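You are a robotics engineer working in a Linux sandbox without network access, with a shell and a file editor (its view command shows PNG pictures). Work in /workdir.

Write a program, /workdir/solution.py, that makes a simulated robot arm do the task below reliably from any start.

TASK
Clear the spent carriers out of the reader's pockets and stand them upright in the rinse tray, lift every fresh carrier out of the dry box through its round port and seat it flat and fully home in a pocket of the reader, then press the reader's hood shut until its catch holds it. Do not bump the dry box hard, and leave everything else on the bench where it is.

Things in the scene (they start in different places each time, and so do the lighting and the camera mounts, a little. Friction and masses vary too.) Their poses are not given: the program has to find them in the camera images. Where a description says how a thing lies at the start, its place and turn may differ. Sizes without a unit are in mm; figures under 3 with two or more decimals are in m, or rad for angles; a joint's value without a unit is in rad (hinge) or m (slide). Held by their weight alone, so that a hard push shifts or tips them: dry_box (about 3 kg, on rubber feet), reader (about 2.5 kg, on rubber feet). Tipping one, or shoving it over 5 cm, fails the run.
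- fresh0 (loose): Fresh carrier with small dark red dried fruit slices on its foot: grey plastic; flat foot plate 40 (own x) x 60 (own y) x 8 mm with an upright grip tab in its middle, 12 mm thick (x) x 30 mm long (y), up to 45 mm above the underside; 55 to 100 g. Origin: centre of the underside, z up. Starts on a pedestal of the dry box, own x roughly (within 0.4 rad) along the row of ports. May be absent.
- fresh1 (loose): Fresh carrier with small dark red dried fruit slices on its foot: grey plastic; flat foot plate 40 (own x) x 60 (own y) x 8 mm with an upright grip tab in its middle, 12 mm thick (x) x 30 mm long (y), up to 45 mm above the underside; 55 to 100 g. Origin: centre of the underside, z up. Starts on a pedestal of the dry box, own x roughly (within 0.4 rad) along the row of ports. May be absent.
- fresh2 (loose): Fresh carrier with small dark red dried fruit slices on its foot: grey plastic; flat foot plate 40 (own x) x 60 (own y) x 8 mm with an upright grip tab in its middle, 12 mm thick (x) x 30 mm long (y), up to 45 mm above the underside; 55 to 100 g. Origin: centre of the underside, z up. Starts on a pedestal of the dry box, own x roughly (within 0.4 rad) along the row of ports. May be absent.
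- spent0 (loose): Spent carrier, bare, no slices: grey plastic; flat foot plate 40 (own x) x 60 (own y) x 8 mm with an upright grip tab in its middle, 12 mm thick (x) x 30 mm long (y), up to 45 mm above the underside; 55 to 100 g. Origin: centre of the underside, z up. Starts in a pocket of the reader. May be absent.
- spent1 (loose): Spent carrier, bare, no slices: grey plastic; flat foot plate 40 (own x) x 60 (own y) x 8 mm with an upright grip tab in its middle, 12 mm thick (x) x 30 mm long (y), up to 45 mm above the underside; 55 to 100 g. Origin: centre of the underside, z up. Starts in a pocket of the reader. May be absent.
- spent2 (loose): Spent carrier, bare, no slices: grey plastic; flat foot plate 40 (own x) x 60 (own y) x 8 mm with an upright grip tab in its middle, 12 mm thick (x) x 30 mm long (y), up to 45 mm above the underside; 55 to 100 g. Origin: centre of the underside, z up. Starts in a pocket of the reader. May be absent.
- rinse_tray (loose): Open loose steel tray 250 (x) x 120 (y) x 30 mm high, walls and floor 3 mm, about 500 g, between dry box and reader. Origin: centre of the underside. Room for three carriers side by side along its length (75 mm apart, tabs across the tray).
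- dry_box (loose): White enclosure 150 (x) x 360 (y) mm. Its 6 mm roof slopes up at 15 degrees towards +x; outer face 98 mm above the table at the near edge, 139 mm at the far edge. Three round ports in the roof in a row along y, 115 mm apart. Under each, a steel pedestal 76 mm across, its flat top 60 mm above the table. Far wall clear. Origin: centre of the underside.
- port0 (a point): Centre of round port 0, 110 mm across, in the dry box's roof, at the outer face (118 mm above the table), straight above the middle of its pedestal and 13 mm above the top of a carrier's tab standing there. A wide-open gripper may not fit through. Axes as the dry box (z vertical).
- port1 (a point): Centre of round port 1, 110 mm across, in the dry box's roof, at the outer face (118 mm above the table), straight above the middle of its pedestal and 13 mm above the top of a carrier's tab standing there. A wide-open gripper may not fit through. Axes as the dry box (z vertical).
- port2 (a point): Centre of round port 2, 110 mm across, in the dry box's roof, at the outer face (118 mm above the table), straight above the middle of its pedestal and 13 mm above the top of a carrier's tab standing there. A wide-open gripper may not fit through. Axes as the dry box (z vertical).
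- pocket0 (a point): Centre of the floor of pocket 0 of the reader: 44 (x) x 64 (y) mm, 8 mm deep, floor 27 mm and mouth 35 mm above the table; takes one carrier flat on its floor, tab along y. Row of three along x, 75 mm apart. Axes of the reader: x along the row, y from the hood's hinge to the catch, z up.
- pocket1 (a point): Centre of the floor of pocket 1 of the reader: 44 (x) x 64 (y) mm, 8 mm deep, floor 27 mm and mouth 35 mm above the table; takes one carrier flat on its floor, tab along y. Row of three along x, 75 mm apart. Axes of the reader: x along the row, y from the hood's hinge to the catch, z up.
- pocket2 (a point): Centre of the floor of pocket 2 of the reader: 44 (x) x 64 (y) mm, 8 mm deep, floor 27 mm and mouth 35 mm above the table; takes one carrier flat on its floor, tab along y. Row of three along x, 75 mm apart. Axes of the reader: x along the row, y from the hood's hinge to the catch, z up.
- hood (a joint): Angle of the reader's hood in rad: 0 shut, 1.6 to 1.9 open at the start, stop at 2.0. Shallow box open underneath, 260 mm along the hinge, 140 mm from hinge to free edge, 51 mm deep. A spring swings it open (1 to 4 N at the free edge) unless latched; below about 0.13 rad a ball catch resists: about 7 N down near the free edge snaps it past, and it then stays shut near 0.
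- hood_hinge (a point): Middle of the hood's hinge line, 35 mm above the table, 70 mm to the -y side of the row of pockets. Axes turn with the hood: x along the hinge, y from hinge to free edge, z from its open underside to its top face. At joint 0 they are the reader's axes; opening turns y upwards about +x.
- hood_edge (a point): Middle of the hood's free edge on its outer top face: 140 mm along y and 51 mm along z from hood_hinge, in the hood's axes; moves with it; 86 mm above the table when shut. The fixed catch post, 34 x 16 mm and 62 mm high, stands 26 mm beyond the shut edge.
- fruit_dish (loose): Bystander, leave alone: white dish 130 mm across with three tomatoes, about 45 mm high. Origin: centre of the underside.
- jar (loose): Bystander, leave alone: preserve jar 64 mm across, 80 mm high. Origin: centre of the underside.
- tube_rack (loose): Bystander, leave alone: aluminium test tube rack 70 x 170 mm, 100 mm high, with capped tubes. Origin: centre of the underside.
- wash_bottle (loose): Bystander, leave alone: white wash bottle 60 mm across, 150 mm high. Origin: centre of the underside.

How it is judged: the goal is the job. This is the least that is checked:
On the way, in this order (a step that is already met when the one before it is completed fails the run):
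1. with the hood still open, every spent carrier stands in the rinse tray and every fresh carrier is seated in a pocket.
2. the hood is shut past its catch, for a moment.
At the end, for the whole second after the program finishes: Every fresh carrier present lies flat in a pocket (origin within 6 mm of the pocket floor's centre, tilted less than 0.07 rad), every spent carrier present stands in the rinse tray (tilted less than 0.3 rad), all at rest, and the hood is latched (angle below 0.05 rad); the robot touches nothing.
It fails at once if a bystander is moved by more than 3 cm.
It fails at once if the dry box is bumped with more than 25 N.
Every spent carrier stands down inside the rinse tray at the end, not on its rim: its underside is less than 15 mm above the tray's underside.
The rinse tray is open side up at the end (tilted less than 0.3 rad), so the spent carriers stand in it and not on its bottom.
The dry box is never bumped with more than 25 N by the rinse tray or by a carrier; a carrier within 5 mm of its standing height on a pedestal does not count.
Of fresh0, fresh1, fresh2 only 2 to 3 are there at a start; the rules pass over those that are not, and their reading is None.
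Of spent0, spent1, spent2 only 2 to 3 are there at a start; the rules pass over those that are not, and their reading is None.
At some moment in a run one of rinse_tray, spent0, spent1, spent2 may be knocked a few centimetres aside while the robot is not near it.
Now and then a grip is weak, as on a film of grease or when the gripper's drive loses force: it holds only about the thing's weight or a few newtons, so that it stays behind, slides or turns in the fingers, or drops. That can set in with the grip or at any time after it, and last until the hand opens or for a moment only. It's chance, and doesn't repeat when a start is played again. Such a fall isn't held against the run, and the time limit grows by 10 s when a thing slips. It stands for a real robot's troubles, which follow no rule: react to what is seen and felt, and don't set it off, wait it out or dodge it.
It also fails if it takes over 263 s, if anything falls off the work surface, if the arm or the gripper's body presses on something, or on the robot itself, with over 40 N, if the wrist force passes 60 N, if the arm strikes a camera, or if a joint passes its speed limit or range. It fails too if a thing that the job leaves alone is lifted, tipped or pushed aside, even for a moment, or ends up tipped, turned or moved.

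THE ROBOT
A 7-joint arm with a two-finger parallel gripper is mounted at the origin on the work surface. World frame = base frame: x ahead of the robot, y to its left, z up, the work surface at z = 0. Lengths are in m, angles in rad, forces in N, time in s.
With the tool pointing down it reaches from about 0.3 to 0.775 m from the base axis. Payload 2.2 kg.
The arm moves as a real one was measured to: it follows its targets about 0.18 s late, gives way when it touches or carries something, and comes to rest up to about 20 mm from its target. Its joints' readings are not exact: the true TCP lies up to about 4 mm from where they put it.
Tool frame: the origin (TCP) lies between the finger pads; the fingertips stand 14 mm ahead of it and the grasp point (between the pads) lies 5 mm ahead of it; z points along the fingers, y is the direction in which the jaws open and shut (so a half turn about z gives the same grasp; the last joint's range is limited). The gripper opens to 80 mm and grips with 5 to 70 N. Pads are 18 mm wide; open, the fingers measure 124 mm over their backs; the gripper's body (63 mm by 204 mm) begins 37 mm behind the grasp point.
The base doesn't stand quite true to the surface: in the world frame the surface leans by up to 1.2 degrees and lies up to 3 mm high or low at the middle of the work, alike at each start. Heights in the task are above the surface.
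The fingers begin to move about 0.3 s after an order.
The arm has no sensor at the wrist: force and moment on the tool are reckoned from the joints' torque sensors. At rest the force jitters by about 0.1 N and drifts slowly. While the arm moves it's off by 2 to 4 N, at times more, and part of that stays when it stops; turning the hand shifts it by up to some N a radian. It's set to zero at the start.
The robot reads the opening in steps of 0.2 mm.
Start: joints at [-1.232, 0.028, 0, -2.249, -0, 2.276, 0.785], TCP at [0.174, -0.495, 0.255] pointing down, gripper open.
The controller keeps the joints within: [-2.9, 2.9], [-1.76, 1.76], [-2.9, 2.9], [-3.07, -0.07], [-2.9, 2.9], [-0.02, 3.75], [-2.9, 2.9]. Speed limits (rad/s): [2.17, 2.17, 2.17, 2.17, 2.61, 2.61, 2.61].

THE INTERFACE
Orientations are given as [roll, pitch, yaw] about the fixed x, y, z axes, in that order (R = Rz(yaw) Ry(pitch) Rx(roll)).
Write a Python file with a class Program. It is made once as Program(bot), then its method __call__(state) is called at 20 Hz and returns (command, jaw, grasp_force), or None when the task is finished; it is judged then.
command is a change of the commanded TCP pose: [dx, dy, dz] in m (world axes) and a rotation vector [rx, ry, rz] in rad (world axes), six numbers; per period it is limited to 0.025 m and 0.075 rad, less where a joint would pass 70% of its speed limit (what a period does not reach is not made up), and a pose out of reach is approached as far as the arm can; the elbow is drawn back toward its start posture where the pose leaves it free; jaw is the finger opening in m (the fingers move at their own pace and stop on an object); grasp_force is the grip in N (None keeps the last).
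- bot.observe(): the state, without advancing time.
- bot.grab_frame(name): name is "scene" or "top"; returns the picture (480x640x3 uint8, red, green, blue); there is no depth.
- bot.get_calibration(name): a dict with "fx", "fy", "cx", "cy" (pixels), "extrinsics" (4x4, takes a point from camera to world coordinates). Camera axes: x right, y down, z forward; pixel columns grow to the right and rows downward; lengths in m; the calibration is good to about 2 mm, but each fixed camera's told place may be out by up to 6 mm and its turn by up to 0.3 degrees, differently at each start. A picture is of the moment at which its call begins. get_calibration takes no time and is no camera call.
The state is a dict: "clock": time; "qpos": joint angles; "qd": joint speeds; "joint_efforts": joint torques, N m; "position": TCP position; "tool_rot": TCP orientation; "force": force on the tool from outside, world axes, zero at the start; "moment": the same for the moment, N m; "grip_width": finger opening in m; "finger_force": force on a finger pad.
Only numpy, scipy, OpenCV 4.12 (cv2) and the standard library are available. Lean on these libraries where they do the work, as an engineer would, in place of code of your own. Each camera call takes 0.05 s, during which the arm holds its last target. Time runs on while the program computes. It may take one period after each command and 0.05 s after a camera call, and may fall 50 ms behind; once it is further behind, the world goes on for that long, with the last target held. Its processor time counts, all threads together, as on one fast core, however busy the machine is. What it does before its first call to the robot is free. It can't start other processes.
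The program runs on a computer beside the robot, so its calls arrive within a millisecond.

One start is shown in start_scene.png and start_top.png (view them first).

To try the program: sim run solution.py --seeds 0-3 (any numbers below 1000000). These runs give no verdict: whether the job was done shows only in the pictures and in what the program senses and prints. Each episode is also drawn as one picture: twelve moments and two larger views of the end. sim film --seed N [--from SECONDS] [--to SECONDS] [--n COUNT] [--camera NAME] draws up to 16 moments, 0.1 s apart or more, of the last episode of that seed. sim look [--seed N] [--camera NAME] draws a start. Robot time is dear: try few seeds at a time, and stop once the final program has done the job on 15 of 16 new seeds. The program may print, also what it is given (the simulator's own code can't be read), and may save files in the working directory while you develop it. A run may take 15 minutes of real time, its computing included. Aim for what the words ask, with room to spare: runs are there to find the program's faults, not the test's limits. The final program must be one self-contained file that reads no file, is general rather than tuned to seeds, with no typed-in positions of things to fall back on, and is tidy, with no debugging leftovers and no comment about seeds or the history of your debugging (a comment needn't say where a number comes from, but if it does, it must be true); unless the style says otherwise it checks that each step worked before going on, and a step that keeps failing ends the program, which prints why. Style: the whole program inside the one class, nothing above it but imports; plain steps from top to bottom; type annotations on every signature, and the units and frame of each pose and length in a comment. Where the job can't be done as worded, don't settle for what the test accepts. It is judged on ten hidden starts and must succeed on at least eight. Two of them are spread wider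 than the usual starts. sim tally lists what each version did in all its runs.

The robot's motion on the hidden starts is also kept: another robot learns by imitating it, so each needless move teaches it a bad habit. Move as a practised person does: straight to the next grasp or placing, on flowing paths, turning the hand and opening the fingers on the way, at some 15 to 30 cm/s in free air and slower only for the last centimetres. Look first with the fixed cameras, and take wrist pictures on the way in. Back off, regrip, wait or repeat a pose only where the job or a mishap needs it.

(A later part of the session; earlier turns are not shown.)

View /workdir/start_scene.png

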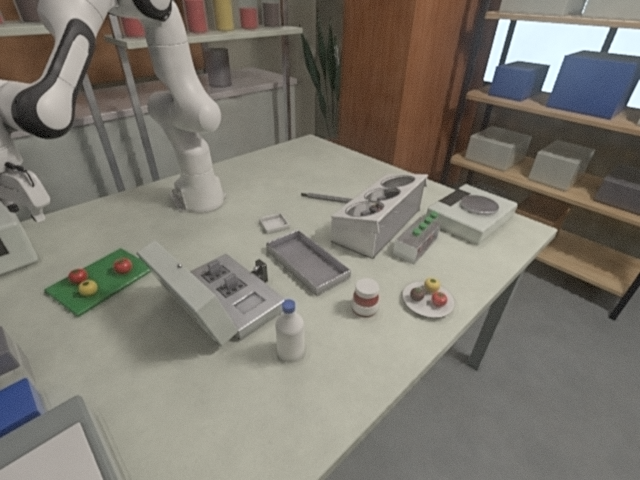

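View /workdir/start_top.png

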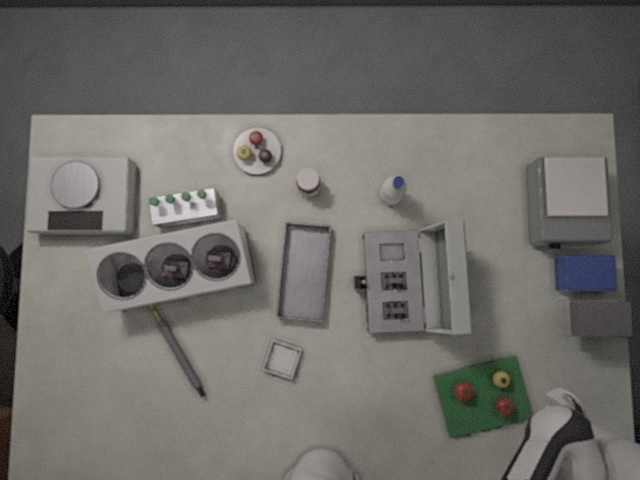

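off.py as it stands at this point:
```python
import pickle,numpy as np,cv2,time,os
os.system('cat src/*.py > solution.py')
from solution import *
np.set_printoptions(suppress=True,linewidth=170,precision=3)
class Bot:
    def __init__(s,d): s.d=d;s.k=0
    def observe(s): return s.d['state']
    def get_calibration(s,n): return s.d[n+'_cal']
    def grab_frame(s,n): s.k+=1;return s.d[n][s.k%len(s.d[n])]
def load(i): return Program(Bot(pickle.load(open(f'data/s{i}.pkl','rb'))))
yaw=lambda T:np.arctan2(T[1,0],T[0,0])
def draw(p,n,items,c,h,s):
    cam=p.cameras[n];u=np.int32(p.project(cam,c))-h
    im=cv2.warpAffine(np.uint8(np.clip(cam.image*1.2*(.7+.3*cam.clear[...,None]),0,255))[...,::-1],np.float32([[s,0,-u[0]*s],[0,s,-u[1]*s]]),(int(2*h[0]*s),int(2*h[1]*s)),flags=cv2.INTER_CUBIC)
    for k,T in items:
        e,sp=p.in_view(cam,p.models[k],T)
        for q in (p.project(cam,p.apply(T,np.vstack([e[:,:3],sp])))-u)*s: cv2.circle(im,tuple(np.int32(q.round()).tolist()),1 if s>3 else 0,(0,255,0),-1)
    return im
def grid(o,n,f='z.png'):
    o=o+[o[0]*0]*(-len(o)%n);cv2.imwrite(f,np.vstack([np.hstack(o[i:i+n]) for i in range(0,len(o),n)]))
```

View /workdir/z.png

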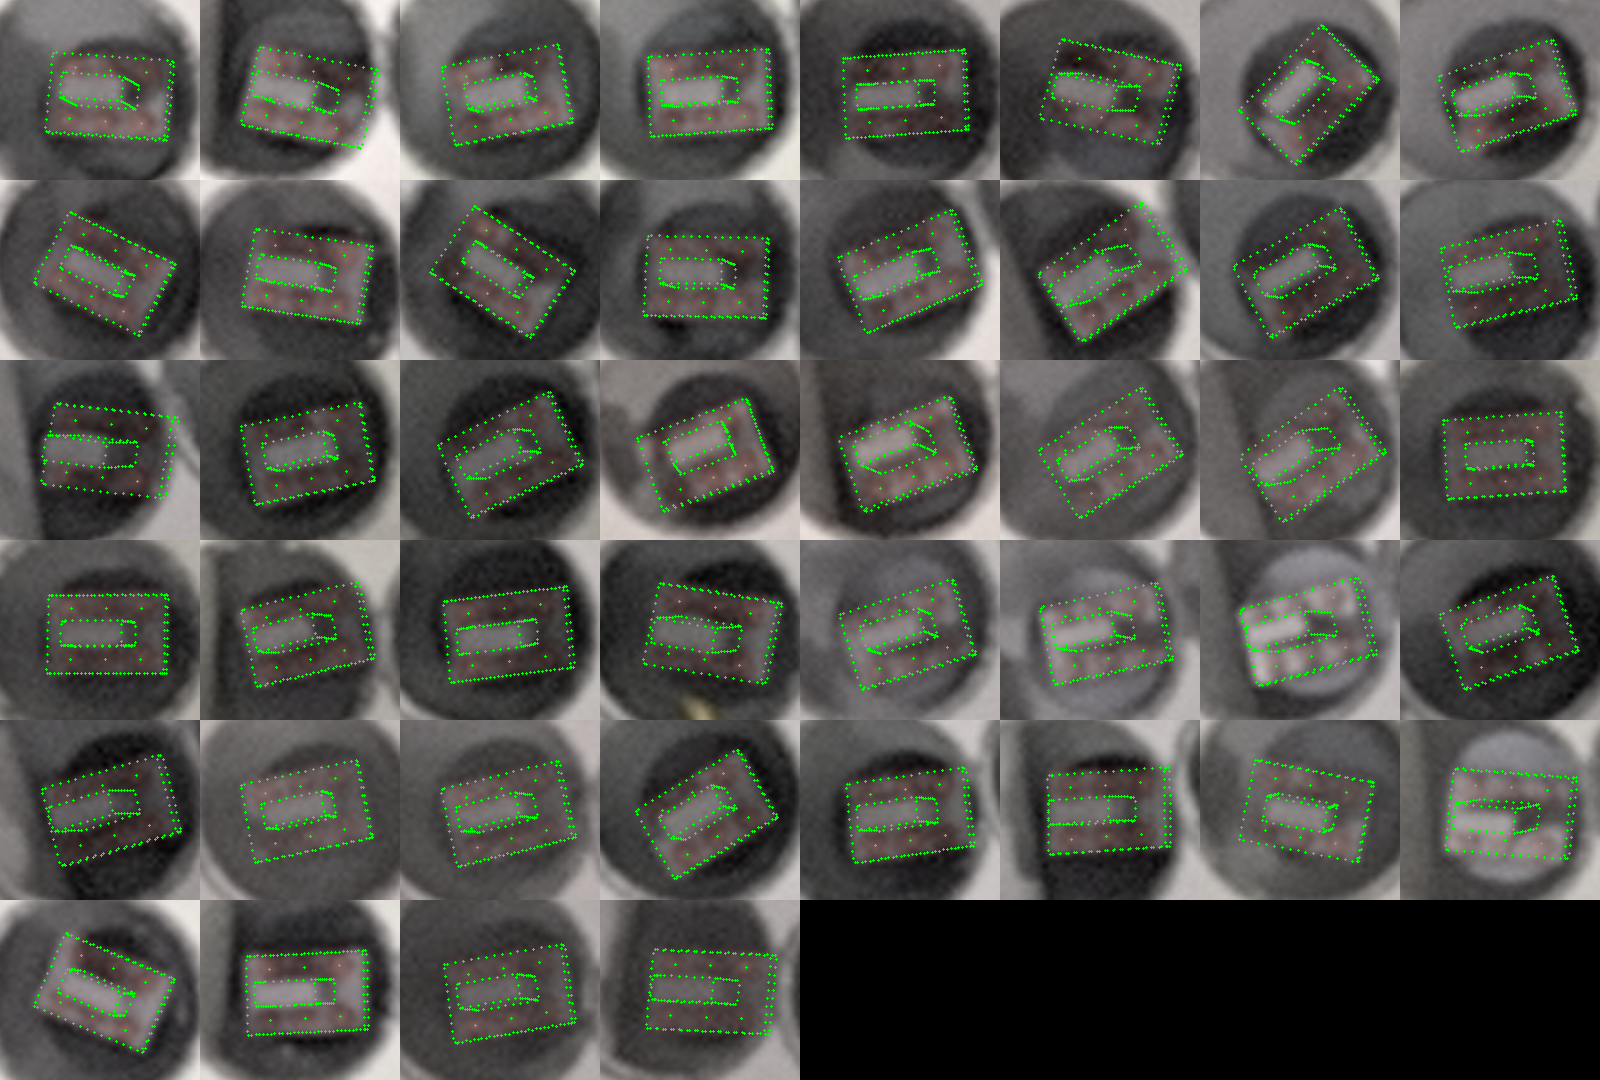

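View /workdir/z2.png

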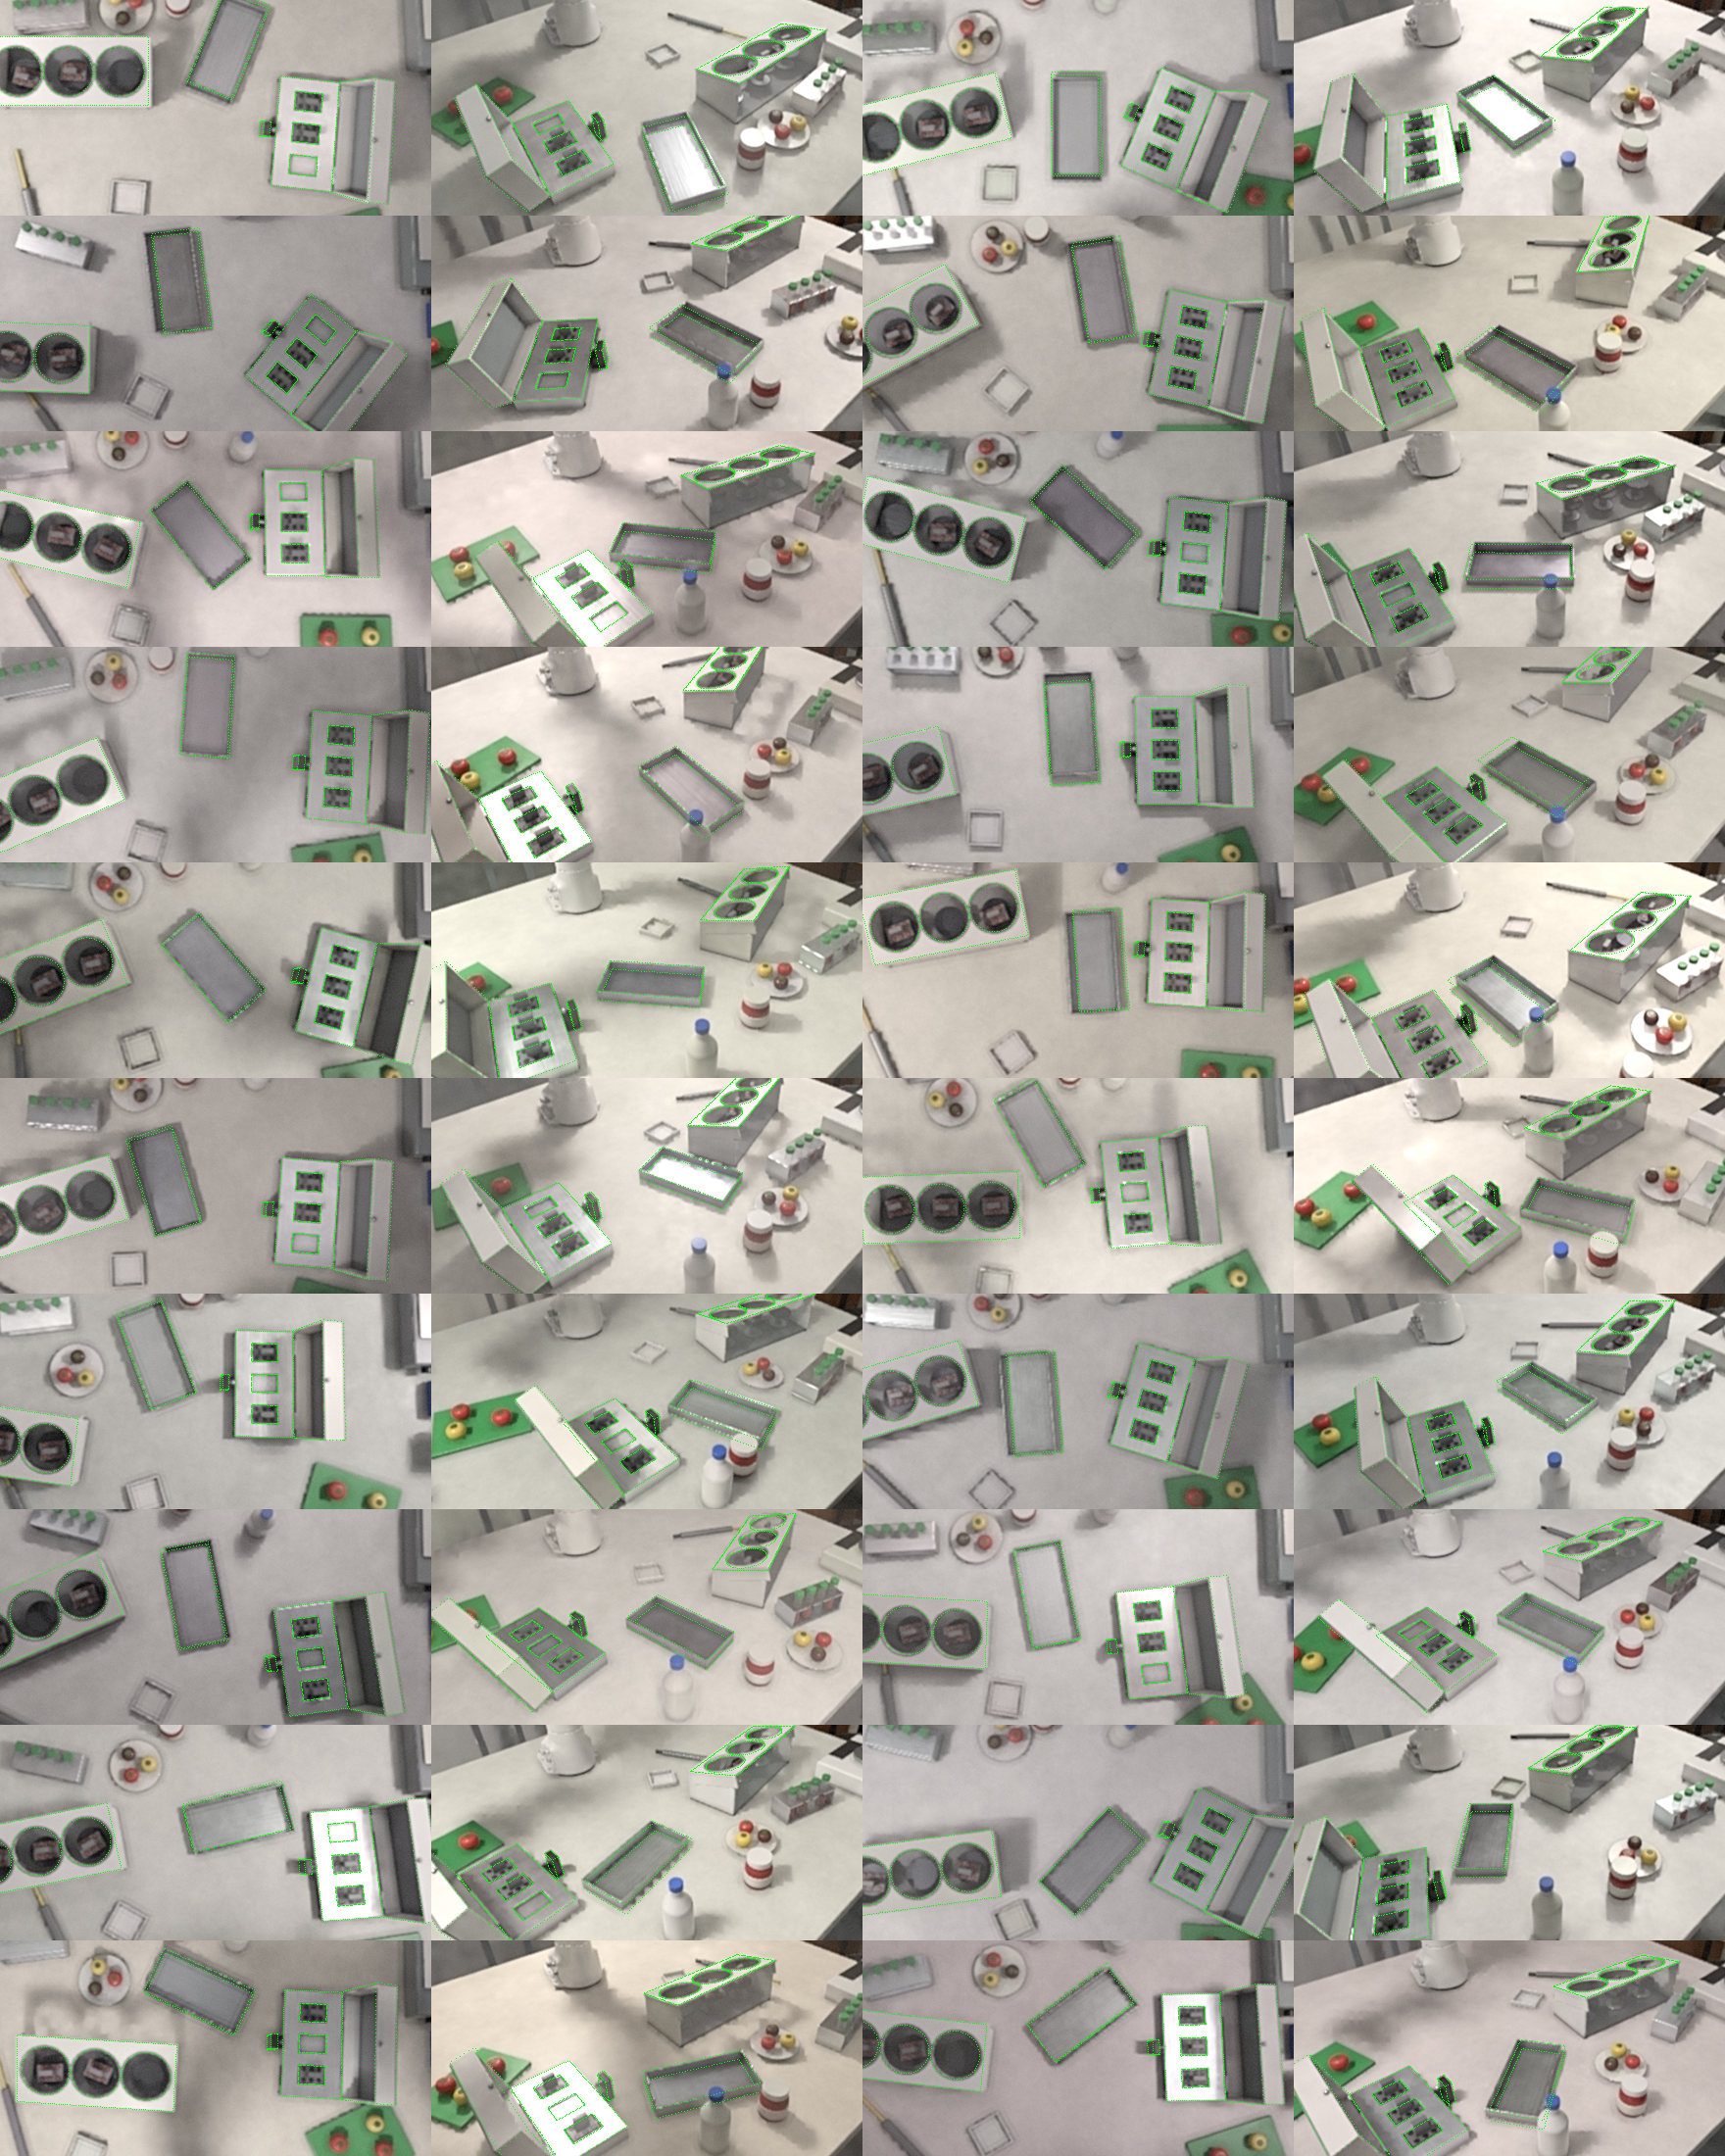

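```bash
cd /workdir; cat > t2.py <<'E'
from off import *
import sys
o=[]
for i in map(int,sys.argv[1:]):
    p=load(i);p.look(frames=3);p.find_furniture();p.look()
    for n in('top','scene'):
        o.append(draw(p,n,[('tray',p.tray)],p.tray[:3,3],(65,55),3))
        im=cv2.GaussianBlur(p.cameras[n].image,(0,0),1);b=(im[...,2]-im[...,1])/(im[...,2]+im[...,1]+20)
        p.cameras[n].image=np.dstack([(b-np.median(b))*2500+100]*3);o.append(draw(p,n,[],p.tray[:3,3],(65,55),3))
grid(o,4)
E
python3 t2.py 2 7 9 17 19
```

View /workdir/z.png

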